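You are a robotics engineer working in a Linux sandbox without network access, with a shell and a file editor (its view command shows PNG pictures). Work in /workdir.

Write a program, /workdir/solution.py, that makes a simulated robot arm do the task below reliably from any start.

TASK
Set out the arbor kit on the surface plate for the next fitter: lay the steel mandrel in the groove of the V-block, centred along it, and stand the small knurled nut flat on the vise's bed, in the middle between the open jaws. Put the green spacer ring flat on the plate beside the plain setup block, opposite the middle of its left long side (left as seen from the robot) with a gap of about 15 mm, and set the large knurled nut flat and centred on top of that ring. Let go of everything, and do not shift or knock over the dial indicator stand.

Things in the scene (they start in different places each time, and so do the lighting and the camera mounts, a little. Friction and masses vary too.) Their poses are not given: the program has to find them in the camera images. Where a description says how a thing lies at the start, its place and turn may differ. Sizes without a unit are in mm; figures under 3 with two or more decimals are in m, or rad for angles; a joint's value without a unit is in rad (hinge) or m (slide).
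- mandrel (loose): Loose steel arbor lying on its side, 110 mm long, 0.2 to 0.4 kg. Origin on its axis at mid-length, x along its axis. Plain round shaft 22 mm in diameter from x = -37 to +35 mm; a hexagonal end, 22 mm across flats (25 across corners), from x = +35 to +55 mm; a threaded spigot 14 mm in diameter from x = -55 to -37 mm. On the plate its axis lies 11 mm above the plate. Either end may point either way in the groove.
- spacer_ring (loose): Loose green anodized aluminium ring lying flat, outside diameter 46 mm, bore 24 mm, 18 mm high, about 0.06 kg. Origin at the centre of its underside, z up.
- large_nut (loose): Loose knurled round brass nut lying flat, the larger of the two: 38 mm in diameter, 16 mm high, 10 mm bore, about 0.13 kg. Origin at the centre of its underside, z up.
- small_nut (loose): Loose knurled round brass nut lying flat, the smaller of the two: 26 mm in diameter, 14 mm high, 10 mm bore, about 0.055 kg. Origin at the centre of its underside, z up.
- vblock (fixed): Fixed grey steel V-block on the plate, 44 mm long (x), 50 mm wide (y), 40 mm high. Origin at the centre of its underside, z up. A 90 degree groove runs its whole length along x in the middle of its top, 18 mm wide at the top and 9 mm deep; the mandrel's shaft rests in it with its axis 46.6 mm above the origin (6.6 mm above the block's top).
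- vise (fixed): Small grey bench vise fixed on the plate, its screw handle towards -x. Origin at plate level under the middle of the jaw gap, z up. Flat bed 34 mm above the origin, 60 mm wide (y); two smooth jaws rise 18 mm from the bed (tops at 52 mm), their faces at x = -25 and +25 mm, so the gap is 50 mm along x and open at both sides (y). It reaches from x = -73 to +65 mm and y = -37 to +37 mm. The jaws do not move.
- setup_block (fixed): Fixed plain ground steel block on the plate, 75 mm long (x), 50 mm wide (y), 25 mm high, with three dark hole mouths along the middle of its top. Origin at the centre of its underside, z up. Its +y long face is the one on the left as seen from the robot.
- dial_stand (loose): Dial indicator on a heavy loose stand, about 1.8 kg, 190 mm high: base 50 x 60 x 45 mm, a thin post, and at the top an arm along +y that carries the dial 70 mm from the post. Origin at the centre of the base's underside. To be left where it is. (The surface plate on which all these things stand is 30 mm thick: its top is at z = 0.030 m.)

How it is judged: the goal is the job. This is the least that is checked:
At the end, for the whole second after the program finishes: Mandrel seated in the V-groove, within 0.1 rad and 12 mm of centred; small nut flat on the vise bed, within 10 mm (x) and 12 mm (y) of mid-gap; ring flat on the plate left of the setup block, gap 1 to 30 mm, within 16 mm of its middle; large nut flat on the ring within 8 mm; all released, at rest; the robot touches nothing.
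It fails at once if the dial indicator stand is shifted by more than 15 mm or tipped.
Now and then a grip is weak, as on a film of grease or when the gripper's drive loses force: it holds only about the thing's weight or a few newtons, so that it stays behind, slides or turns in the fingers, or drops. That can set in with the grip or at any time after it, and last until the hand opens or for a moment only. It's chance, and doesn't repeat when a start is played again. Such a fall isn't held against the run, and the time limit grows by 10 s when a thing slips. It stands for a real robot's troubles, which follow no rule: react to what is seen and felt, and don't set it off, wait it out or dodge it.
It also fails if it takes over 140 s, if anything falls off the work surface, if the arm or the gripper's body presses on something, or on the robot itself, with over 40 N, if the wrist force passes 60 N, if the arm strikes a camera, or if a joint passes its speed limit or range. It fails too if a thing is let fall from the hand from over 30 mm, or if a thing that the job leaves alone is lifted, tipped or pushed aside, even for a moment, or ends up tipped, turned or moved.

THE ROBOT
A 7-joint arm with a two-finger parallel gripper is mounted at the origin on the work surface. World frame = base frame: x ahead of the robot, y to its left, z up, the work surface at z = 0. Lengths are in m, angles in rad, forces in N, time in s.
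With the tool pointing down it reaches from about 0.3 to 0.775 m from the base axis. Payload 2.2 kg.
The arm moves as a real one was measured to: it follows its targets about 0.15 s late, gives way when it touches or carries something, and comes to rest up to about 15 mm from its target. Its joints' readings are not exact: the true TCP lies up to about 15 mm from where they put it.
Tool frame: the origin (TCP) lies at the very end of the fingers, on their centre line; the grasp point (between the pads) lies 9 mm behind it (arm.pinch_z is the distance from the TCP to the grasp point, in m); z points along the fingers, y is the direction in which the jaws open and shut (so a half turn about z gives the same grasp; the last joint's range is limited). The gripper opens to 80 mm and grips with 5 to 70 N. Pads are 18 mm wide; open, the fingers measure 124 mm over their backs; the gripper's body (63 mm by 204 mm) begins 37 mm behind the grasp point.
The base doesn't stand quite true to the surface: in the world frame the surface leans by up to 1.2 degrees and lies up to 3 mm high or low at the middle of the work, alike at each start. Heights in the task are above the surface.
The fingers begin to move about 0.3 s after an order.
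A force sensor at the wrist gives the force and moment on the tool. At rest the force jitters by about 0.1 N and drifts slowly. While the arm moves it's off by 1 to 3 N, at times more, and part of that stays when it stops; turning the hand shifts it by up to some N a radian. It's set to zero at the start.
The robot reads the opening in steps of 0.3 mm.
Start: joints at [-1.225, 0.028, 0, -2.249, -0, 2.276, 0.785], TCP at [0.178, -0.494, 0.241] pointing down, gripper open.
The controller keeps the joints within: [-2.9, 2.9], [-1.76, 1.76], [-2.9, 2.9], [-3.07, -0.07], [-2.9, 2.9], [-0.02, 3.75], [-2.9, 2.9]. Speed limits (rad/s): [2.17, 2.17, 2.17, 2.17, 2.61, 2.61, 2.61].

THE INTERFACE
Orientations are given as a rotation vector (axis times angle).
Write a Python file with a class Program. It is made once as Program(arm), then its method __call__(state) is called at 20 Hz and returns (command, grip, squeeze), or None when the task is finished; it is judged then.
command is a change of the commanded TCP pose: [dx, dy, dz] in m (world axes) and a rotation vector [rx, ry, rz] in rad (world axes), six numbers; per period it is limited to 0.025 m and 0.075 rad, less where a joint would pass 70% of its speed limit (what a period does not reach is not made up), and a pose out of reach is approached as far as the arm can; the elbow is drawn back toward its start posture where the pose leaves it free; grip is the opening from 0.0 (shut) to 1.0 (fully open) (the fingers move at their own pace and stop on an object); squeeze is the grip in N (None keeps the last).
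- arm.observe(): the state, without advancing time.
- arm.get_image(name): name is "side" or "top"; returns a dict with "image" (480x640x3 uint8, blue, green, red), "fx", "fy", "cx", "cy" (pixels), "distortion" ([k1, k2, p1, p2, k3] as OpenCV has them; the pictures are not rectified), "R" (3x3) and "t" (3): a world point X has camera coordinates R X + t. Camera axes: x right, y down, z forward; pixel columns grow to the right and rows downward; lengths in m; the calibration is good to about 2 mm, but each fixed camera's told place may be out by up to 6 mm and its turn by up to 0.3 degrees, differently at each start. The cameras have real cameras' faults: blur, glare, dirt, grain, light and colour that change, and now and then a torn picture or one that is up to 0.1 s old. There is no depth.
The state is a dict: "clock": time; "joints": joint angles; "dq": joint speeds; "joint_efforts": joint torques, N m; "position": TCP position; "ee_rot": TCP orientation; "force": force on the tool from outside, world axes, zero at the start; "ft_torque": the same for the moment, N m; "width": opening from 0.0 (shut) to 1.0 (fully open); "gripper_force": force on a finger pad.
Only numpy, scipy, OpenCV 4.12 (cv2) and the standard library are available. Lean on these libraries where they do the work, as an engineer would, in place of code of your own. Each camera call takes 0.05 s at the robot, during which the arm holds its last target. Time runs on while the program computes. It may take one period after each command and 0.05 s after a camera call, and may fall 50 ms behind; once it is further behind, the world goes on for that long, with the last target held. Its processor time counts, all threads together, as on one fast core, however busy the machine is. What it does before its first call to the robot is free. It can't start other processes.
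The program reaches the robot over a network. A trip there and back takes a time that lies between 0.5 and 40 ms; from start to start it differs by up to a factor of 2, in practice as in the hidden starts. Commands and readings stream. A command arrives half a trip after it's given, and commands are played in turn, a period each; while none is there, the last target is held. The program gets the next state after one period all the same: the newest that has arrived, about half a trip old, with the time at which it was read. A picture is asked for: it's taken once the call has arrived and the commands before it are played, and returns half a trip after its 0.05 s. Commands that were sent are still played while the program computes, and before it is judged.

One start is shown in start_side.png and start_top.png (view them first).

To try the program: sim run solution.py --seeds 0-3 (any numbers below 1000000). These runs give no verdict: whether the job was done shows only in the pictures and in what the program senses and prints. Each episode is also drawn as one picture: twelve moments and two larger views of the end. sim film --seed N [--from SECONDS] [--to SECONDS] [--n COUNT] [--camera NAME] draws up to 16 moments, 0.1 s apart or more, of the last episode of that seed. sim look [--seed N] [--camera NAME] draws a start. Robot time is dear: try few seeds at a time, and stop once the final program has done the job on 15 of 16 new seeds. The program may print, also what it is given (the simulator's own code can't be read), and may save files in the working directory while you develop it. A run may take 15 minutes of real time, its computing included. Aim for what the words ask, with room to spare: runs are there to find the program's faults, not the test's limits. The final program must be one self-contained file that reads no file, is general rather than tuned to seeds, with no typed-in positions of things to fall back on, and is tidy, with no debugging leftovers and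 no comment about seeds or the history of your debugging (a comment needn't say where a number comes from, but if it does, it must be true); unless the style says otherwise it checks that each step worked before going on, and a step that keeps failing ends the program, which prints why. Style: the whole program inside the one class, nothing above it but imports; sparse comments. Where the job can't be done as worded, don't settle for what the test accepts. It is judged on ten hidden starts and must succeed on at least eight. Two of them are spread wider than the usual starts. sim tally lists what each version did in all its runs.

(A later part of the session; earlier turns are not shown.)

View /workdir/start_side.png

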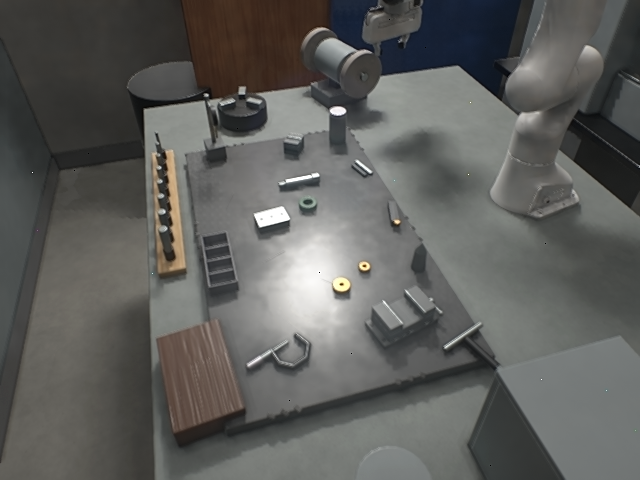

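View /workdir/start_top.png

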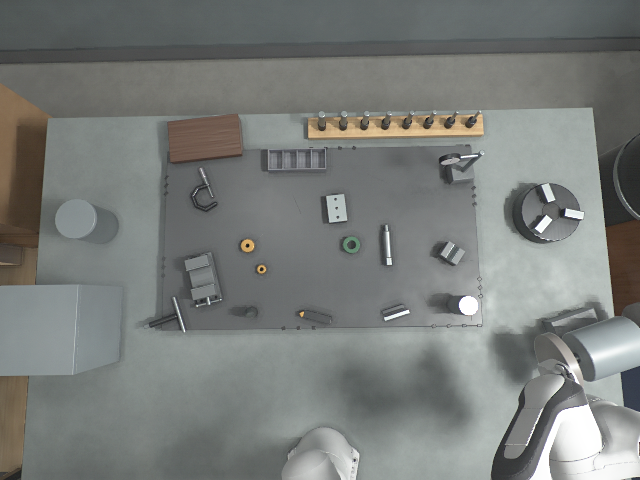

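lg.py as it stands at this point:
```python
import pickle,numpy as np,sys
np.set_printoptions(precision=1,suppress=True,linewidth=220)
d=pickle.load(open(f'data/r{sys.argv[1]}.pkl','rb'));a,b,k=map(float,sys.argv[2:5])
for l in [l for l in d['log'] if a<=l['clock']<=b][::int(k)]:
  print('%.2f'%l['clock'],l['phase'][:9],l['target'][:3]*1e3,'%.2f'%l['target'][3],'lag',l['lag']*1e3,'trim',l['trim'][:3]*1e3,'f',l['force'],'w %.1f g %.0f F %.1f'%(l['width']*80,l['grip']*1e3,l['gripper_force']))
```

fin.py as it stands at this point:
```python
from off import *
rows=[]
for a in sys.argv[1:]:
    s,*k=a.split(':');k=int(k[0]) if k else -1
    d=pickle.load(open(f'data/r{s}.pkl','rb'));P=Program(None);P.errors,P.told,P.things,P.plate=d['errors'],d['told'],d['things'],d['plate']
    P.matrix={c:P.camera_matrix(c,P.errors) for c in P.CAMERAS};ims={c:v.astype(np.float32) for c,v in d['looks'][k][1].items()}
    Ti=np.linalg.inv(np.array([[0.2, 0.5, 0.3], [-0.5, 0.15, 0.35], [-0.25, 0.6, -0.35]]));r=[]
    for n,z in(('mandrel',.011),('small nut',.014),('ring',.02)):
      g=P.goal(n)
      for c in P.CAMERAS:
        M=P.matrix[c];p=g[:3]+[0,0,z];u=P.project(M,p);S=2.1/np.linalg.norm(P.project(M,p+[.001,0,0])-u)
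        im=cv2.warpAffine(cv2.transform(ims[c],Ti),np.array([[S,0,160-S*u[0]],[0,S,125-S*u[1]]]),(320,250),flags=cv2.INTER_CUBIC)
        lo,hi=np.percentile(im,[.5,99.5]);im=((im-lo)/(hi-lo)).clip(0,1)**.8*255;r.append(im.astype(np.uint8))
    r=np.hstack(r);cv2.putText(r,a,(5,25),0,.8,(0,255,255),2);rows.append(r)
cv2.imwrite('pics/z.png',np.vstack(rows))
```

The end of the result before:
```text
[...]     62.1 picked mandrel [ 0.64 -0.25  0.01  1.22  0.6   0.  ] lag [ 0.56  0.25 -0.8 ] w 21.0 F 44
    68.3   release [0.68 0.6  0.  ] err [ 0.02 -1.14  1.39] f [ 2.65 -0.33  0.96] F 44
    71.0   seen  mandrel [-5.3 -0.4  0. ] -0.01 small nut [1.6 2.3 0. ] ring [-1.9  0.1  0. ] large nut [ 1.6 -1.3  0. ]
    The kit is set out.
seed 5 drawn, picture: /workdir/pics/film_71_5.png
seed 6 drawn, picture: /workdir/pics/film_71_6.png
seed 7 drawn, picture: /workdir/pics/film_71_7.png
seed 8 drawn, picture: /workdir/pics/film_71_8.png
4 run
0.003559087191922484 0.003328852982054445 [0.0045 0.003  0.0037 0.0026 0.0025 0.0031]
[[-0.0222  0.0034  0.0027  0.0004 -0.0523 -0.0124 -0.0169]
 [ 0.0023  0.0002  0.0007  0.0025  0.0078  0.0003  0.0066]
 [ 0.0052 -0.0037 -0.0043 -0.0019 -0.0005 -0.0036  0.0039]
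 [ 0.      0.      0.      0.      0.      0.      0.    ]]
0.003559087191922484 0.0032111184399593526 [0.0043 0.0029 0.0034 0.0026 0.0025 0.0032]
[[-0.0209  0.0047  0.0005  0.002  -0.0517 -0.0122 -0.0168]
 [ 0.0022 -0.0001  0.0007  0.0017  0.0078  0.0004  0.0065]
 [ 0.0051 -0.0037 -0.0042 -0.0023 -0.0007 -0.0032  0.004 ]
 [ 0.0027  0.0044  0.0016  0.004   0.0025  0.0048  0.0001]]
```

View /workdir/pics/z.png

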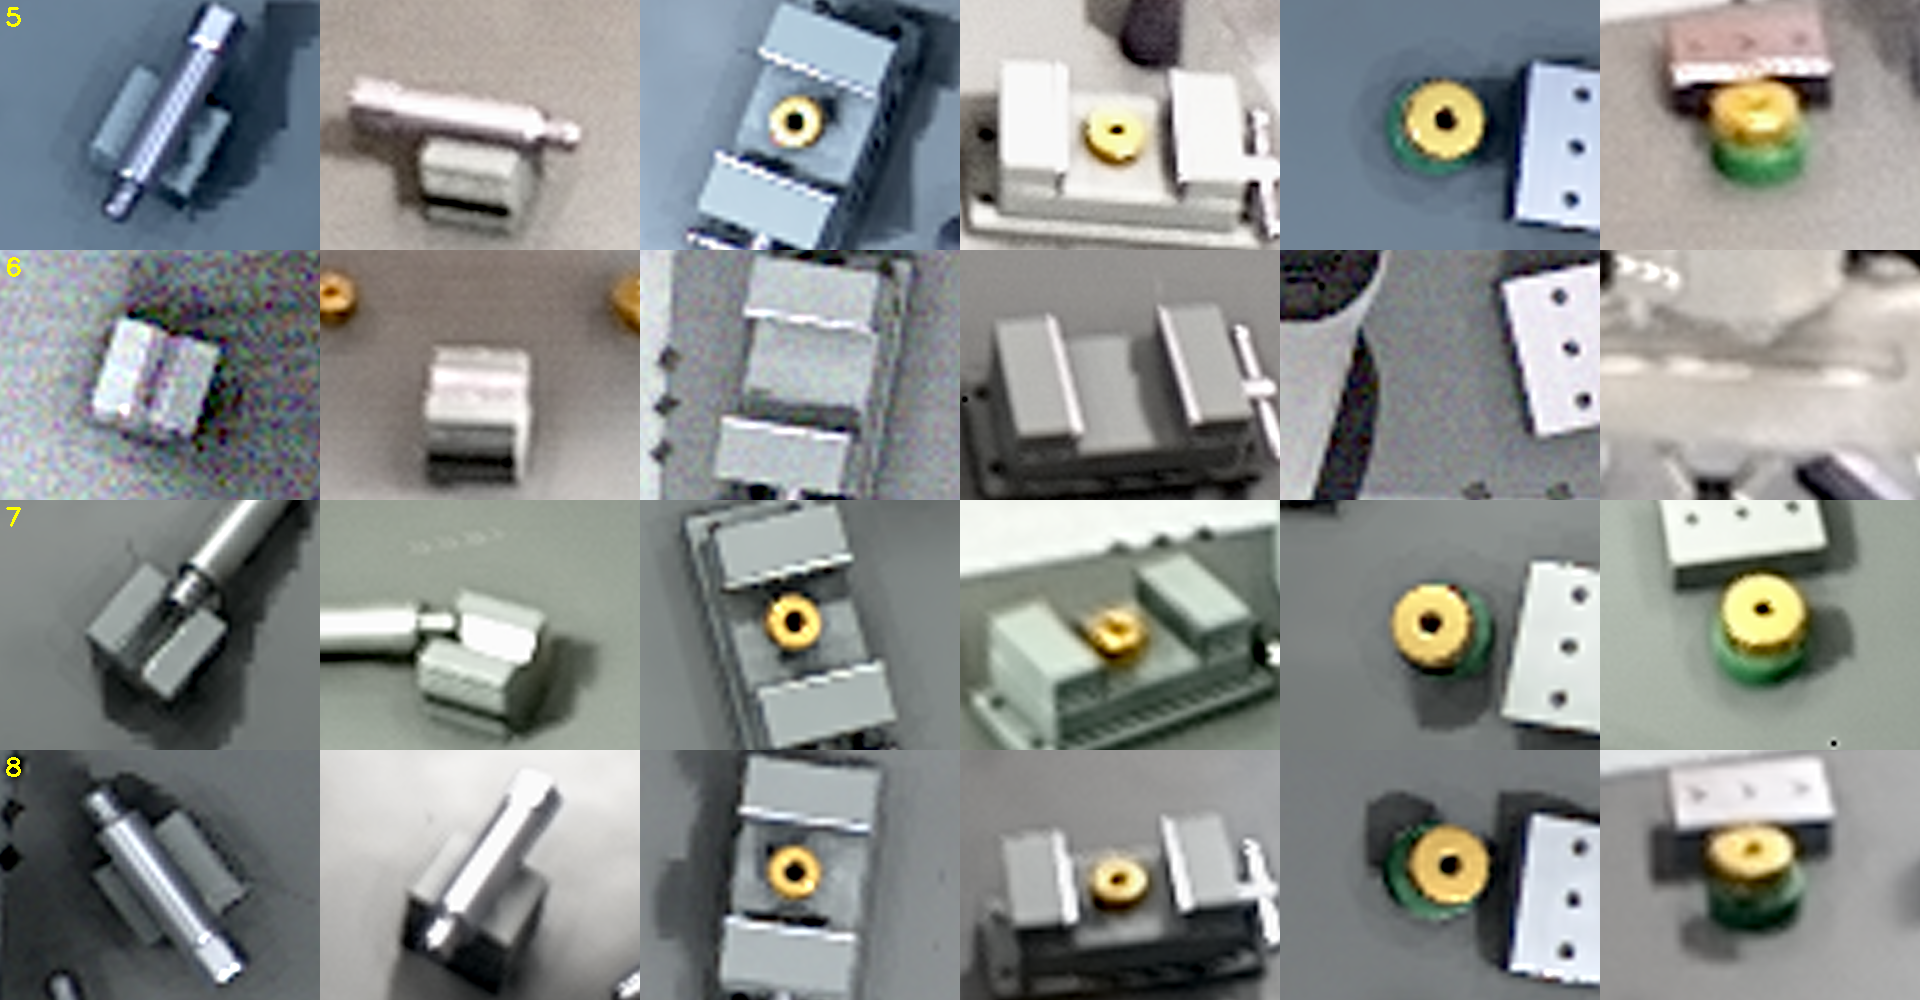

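```bash
cd /workdir; wc -l solution.py; python3 lg.py 6 7.6 10 1; echo; python3 lg.py 8 47.3 51.3 3; python3 lg.py 7 22.2 23.4 1; python3 fin.py 5:6 5:7 7:9 7:10
```

View /workdir/pics/z.png

View /workdir/pics/film_71_6.png

```text
1031 solution.py
7.62 cal [ 455.  -155.     5.8] 1.24 lag [ 1.  -0.2 -6.1  1.6 -0.2 -2.2] trim [-0.3 -0.5  0.6] f [-0.3 -0.5  0.1] w 0.3 g 0 F 0.0
7.67 cal [ 455.  -155.     4.8] 1.24 lag [ 1.  -0.2 -5.9  1.9 -0.3 -2.3] trim [-0.2 -0.5 -0.1] f [-0.2 -0.4  0.2] w 0.3 g 0 F 0.0
7.72 cal [ 455.  -155.     3.8] 1.24 lag [ 1.  -0.1 -5.4  2.  -0.4 -2.4] trim [-0.  -0.5 -0.8] f [-0.5 -0.5  0.6] w 0.3 g 0 F 0.0
7.78 cal [ 455.  -155.     2.8] 1.24 lag [ 1.  -0.1 -4.6  2.  -0.5 -2.5] trim [ 0.1 -0.5 -1.3] f [-0.4 -0.5  0.3] w 0.3 g 0 F 0.0
7.83 cal [ 455.  -155.     1.8] 1.24 lag [ 0.9 -0.1 -3.8  2.  -0.5 -2.5] trim [ 0.2 -0.6 -1.8] f [-0.6 -0.4  0.1] w 0.3 g 0 F 0.0
7.88 cal [ 455.  -155.     0.8] 1.24 lag [ 0.8 -0.1 -2.9  2.  -0.6 -2.6] trim [ 0.3 -0.6 -2.1] f [-0.5 -0.4  0.4] w 0.3 g 0 F 0.0
7.92 cal [ 455.  -155.    -0.2] 1.24 lag [ 0.6 -0.  -2.1  1.9 -0.6 -2.7] trim [ 0.4 -0.6 -2.4] f [-0.3 -0.6  0.1] w 0.3 g 0 F 0.0
7.97 cal [ 455.  -155.    -1.2] 1.24 lag [ 0.4  0.1 -1.3  1.9 -0.6 -2.8] trim [ 0.5 -0.6 -2.5] f [-0.7 -0.7  0.1] w 0.3 g 0 F 0.0

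47.33 pick smal [ 463.5 -104.3    3.5] -0.10 lag [ 0.1 -0.1 -0.4  3.4 -5.4  6. ] trim [ 8.   2.6 -2.9] f [0.6 0.1 0.1] w 25.4 g 0 F 0.0
47.48 pick smal [ 463.5 -104.3    3.5] -0.10 lag [-0.  -0.1 -0.4  3.3 -4.9  8.8] trim [ 8.   2.6 -2.9] f [ 0.4 -0.2  0.7] w 22.6 g 0 F 45.0
47.62 place sma [ 463.5 -104.3    6.6] -0.10 lag [-0.1 -0.1 -0.4  3.4 -4.8 10.6] trim [ 8.   2.6 -3.1] f [ 0.2 -0.   1.2] w 22.6 g 0 F 45.0
47.77 place sma [ 463.5 -104.3   11.1] -0.10 lag [-0.1  0.   1.1  1.  -4.6  5.9] trim [ 7.9  2.6 -3. ] f [0.3 0.4 1.8] w 22.6 g 0 F 45.0
47.92 place sma [ 463.5 -104.3   16.7] -0.10 lag [-0.1  0.2  6.  -1.5 -4.   1.1] trim [ 7.9  2.7 -2.1] f [ 0.6  0.1 -0.6] w 22.6 g 0 F 45.0
48.08 place sma [ 463.5 -104.3   39.8] -0.10 lag [-1.6  0.7  6.3 -1.4  1.2 -0.5] trim [ 7.5  2.9 -2.1] f [-0.1 -0.4 -2. ] w 22.6 g 0 F 45.0
48.23 place sma [ 463.5 -104.3   66.1] -0.10 lag [-6.3  3.4  6.3  3.3 10.  -5.2] trim [ 5.6  3.9 -2.1] f [-0.   0.2 -1.5] w 22.6 g 0 F 45.0
48.38 place sma [ 463.5 -104.3   77.5] -0.10 lag [-9.   4.8 -0.2  9.1  8.4 -5.4] trim [ 2.   5.8 -2.1] f [ 1.6 -0.5  0.9] w 22.6 g 0 F 45.0
48.52 place sma [472.5 -97.9  77.5] -0.10 lag [-2.9  1.6 -3.3  8.   6.  -2.8] trim [-0.3  7.  -2.1] f [0.5 0.1 2.2] w 22.6 g 0 F 45.0
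48.67 place sma [497.4 -80.2  77.5] -0.10 lag [ 4.7 -1.7 -0.1  6.  -0.7 -7.9] trim [-0.3  7.  -2.1] f [-0.3 -1.  -0.9] w 22.6 g 0 F 45.0
48.83 place sma [532.9 -54.9  77.5] -0.11 lag [ 7.2 -2.2  0.7  4.6  8.1 -7.9] trim [-0.3  7.  -2.1] f [-0.9 -1.7 -0.4] w 22.6 g 0 F 45.0
48.98 place sma [571.2 -27.6  77.5] -0.11 lag [ 4.5 -4.5 -1.4 -0.1 14.7 -5.9] trim [-0.3  7.  -2.1] f [-0.1 -0.7  0.1] w 22.6 g 0 F 45.0
49.12 place sma [604.   -4.2  77.5] -0.11 lag [ 3.3 -6.5 -0.8 -6.3 13.8 -3.8] trim [-0.3  7.  -2.1] f [ 1.1  0.8 -0.5] w 22.6 g 0 F 45.0
49.27 place sma [624.   10.1  77.5] -0.12 lag [  3.6  -7.4   2.2 -10.7  11.2  -3.1] trim [-0.3  7.  -2.1] f [ 0.5  0.9 -0.5] w 22.9 g 0 F 25.3
49.42 place sma [628.1  12.9  77.5] -0.12 lag [  4.4  -8.2   4.8 -13.4  10.   -4.3] trim [-0.3  7.  -2.1] f [ 2.2  1.6 -0.6] w 23.2 g 0 F 4.4
49.58 place sma [628.1  12.9  77.5] -0.12 lag [  4.4  -7.9   5.5 -14.6  12.6  -4.7] trim [ 1.   4.8 -0.8] f [ 1.2  0.7 -1.1] w 21.9 g 0 F 45.0
49.73 place sma [628.1  12.9  76.6] -0.12 lag [  2.7  -5.1   4.2 -12.5  16.   -0.9] trim [2.4 2.1 0.9] f [ 0.5  0.1 -0.7] w 21.9 g 0 F 45.0
49.88 place sma [628.1  12.9  68.8] -0.12 lag [ 0.4 -1.4  2.4 -9.9 20.8  4.2] trim [2.9 1.1 2. ] f [ 1.  -0.1 -0.4] w 21.9 g 0 F 45.0
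50.02 place sma [628.1  12.9  64.4] -0.12 lag [ 0.7  1.1 -1.7 -7.3 17.9  7.2] trim [3.  1.2 2.1] f [ 0.6 -0.2 -0.2] w 21.9 g 0 F 45.0
50.17 place sma [628.1  12.9  55.9] -0.12 lag [ 1.4  0.9 -1.2 -5.7 10.8  6.5] trim [3.5 1.7 2.1] f [ 0.5 -0.  -0. ] w 21.9 g 0 F 45.0
50.33 place sma [628.1  12.9  48.9] -0.12 lag [ 1.6  0.3 -1.5 -2.8  2.3  4.6] trim [4.2 1.9 2.1] f [ 0.6 -0.1  0.2] w 21.9 g 0 F 45.0
50.48 place sma [628.1  12.9  44.7] -0.12 lag [ 1.6 -0.1 -0.9 -0.7 -7.2  3.5] trim [4.9 1.9 2.1] f [ 1.  -0.3 -0.5] w 21.9 g 0 F 45.0
50.62 place sma [628.1  12.9  41.7] -0.12 lag [  0.6  -0.1  -1.4   0.4 -11.    3.3] trim [5.3 1.8 1.7] f [ 0.6 -0.2 -0.8] w 21.9 g 0 F 45.0
50.77 place sma [628.1  12.9  38.7] -0.12 lag [  0.1   0.1  -2.5   1.5 -11.8   3.3] trim [5.4 1.8 1. ] f [ 0.6  0.2 -0.4] w 21.9 g 0 F 45.0
50.92 place sma [628.1  12.9  35.7] -0.12 lag [-0.6  0.2 -4.4  2.6 -8.1  3. ] trim [ 5.3  1.9 -0.3] f [-0.4 -0.2  3.9] w 21.9 g 0 F 45.0
51.08 place sma [628.1  12.9  37.7] -0.12 lag [-1.3  0.2 -6.3  3.8 -4.8  2.5] trim [ 5.3  1.9 -0.3] f [-0.5  0.1  7.1] w 21.9 g 40 F 45.0
51.23 place sma [628.1  12.9  37.7] -0.12 lag [-1.3  0.2 -6.3  4.5 -4.8  2.2] trim [ 5.3  1.9 -0.3] f [-0.6  0.1  6.8] w 21.9 g 40 F 45.0
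22.21 pick ring [ 578.8 -144.8    4. ] 0.80 lag [ 1.6 -0.6  0.5 -5.9 -6.7  4. ] trim [ 2.3 -0.7 -0.6] f [-0.5  0.   0. ] w 50.2 g 0 F 0.0
22.26 pick ring [ 578.8 -144.8    4. ] 0.80 lag [ 1.5 -0.5  0.4 -5.4 -6.7  3.6] trim [ 2.3 -0.7 -0.6] f [-0.5  0.2 -0. ] w 45.5 g 0 F 4.5
22.31 pick ring [ 578.8 -144.8    4. ] 0.80 lag [ 1.5 -0.5  0.4 -5.2 -6.7  3.4] trim [ 2.3 -0.7 -0.6] f [-0.4 -0.1 -0.3] w 44.5 g 0 F 45.0
22.36 pick ring [ 578.8 -144.8    4. ] 0.80 lag [ 1.5 -0.5  0.4 -5.  -6.8  3.2] trim [ 2.3 -0.7 -0.6] f [-0.4 -0.1 -0.1] w 44.5 g 0 F 45.0
22.41 pick ring [ 578.8 -144.8    4. ] 0.80 lag [ 1.5 -0.5  0.4 -4.9 -6.8  3.1] trim [ 2.3 -0.7 -0.6] f [-0.4 -0.   0.2] w 44.5 g 0 F 45.0
22.46 place rin [ 578.8 -144.8    4.4] 0.80 lag [ 1.5 -0.5  0.4 -4.9 -6.8  3. ] trim [ 2.5 -0.7 -0.5] f [-0.3 -0.2  0.3] w 44.2 g 0 F 45.5
22.51 place rin [ 578.8 -144.8    5.5] 0.80 lag [ 1.5 -0.5  0.4 -4.9 -6.8  3. ] trim [ 2.7 -0.8 -0.5] f [-0.5 -0.1 -0.3] w 44.5 g 0 F 8.0
22.56 place rin [ 578.8 -144.8    7.1] 0.80 lag [ 1.5 -0.5  0.5 -4.9 -6.9  3. ] trim [ 2.9 -0.9 -0.4] f [-0.4  0.  -0. ] w 44.5 g 0 F 1.7
22.61 place rin [ 578.8 -144.8    8.9] 0.80 lag [ 1.5 -0.5  0.5 -4.7 -6.9  3. ] trim [ 3.1 -0.9 -0.4] f [-0.3 -0.1  0. ] w 44.5 g 0 F 1.2
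22.66 place rin [ 578.8 -144.8   10.5] 0.80 lag [ 1.5 -0.5  0.9 -4.1 -7.1  3.1] trim [ 3.3 -1.  -0.3] f [-0.3  0.  -0. ] w 44.5 g 0 F 1.2
22.71 place rin [ 578.8 -144.8   11.6] 0.80 lag [ 1.5 -0.5  2.  -3.2 -7.4  3.3] trim [ 3.5 -1.1 -0. ] f [-0.2  0.1 -0.2] w 44.5 g 0 F 1.2
22.76 place rin [ 578.8 -144.8   12. ] 0.80 lag [ 1.4 -0.4  3.4 -2.2 -7.3  3.5] trim [ 3.7 -1.1  0.4] f [-0.4  0.1 -0.4] w 44.5 g 0 F 1.2
22.81 place rin [ 578.8 -144.8   12. ] 0.80 lag [ 1.1 -0.4  4.6 -1.2 -6.6  3.5] trim [ 3.7 -1.1  0.4] f [-0.3  0.2 -0.4] w 44.5 g 0 F 1.2
22.86 place rin [ 578.8 -144.8   12. ] 0.80 lag [ 0.5 -0.3  5.2 -0.4 -5.   3.1] trim [ 3.7 -1.1  0.4] f [-0.8  0.4 -0.2] w 44.5 g 0 F 1.2
22.91 place rin [ 578.8 -144.8   12. ] 0.80 lag [-0.3 -0.2  5.1  0.  -2.6  2.6] trim [ 3.7 -1.1  0.4] f [-0.8  0.6 -0.1] w 44.5 g 0 F 1.2
22.96 place rin [ 578.8 -144.8   12. ] 0.80 lag [-1.4  0.   4.1  0.4  0.2  2.3] trim [ 3.7 -1.1  0.4] f [-0.7  0.1  0.2] w 44.5 g 0 F 1.2
23.01 place rin [ 578.8 -144.8   12. ] 0.80 lag [-2.5  0.3  3.1  0.6  2.5  2.1] trim [ 3.7 -1.1  0.4] f [-0.4 -0.1 -0.1] w 44.5 g 0 F 1.2
23.06 place rin [ 578.8 -144.8   12. ] 0.80 lag [-3.1  0.6  2.7  0.7  3.8  1.9] trim [ 3.7 -1.1  0.4] f [-0.4 -0.  -0. ] w 44.5 g 0 F 1.2
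23.11 place rin [ 578.8 -144.8   12. ] 0.80 lag [-3.1  0.7  2.6  0.5  4.1  1.8] trim [ 3.7 -1.1  0.4] f [-0.4  0.  -0. ] w 44.5 g 0 F 1.2
23.16 place rin [ 578.8 -144.8   12. ] 0.80 lag [-3.1  0.8  2.6  0.3  4.1  1.5] trim [ 3.7 -1.1  0.4] f [-0.6  0.1 -0.2] w 44.5 g 0 F 1.2
23.21 place rin [ 578.8 -144.8   12. ] 0.80 lag [-3.1  0.8  2.7  0.2  4.   1.2] trim [ 3.7 -1.1  0.4] f [-0.4  0.   0. ] w 44.5 g 0 F 1.2
23.26 place rin [ 578.8 -144.8   12. ] 0.80 lag [-3.1  0.8  2.7  0.1  4.   1. ] trim [ 3.7 -1.1  0.4] f [-0.4 -0.1  0.1] w 44.5 g 0 F 1.2
23.31 place rin [ 578.8 -144.8   11.7] 0.80 lag [-3.1  0.8  2.7  0.2  4.   1. ] trim [ 3.2 -1.   0.7] f [-0.4 -0.1 -0. ] w 44.5 g 0 F 1.2
23.36 place rin [ 578.8 -144.8   11.4] 0.80 lag [-3.1  0.8  2.7  0.2  3.9  0.9] trim [ 2.8 -0.9  1. ] f [-0.3 -0.2 -0. ] w 44.5 g 0 F 1.2
```

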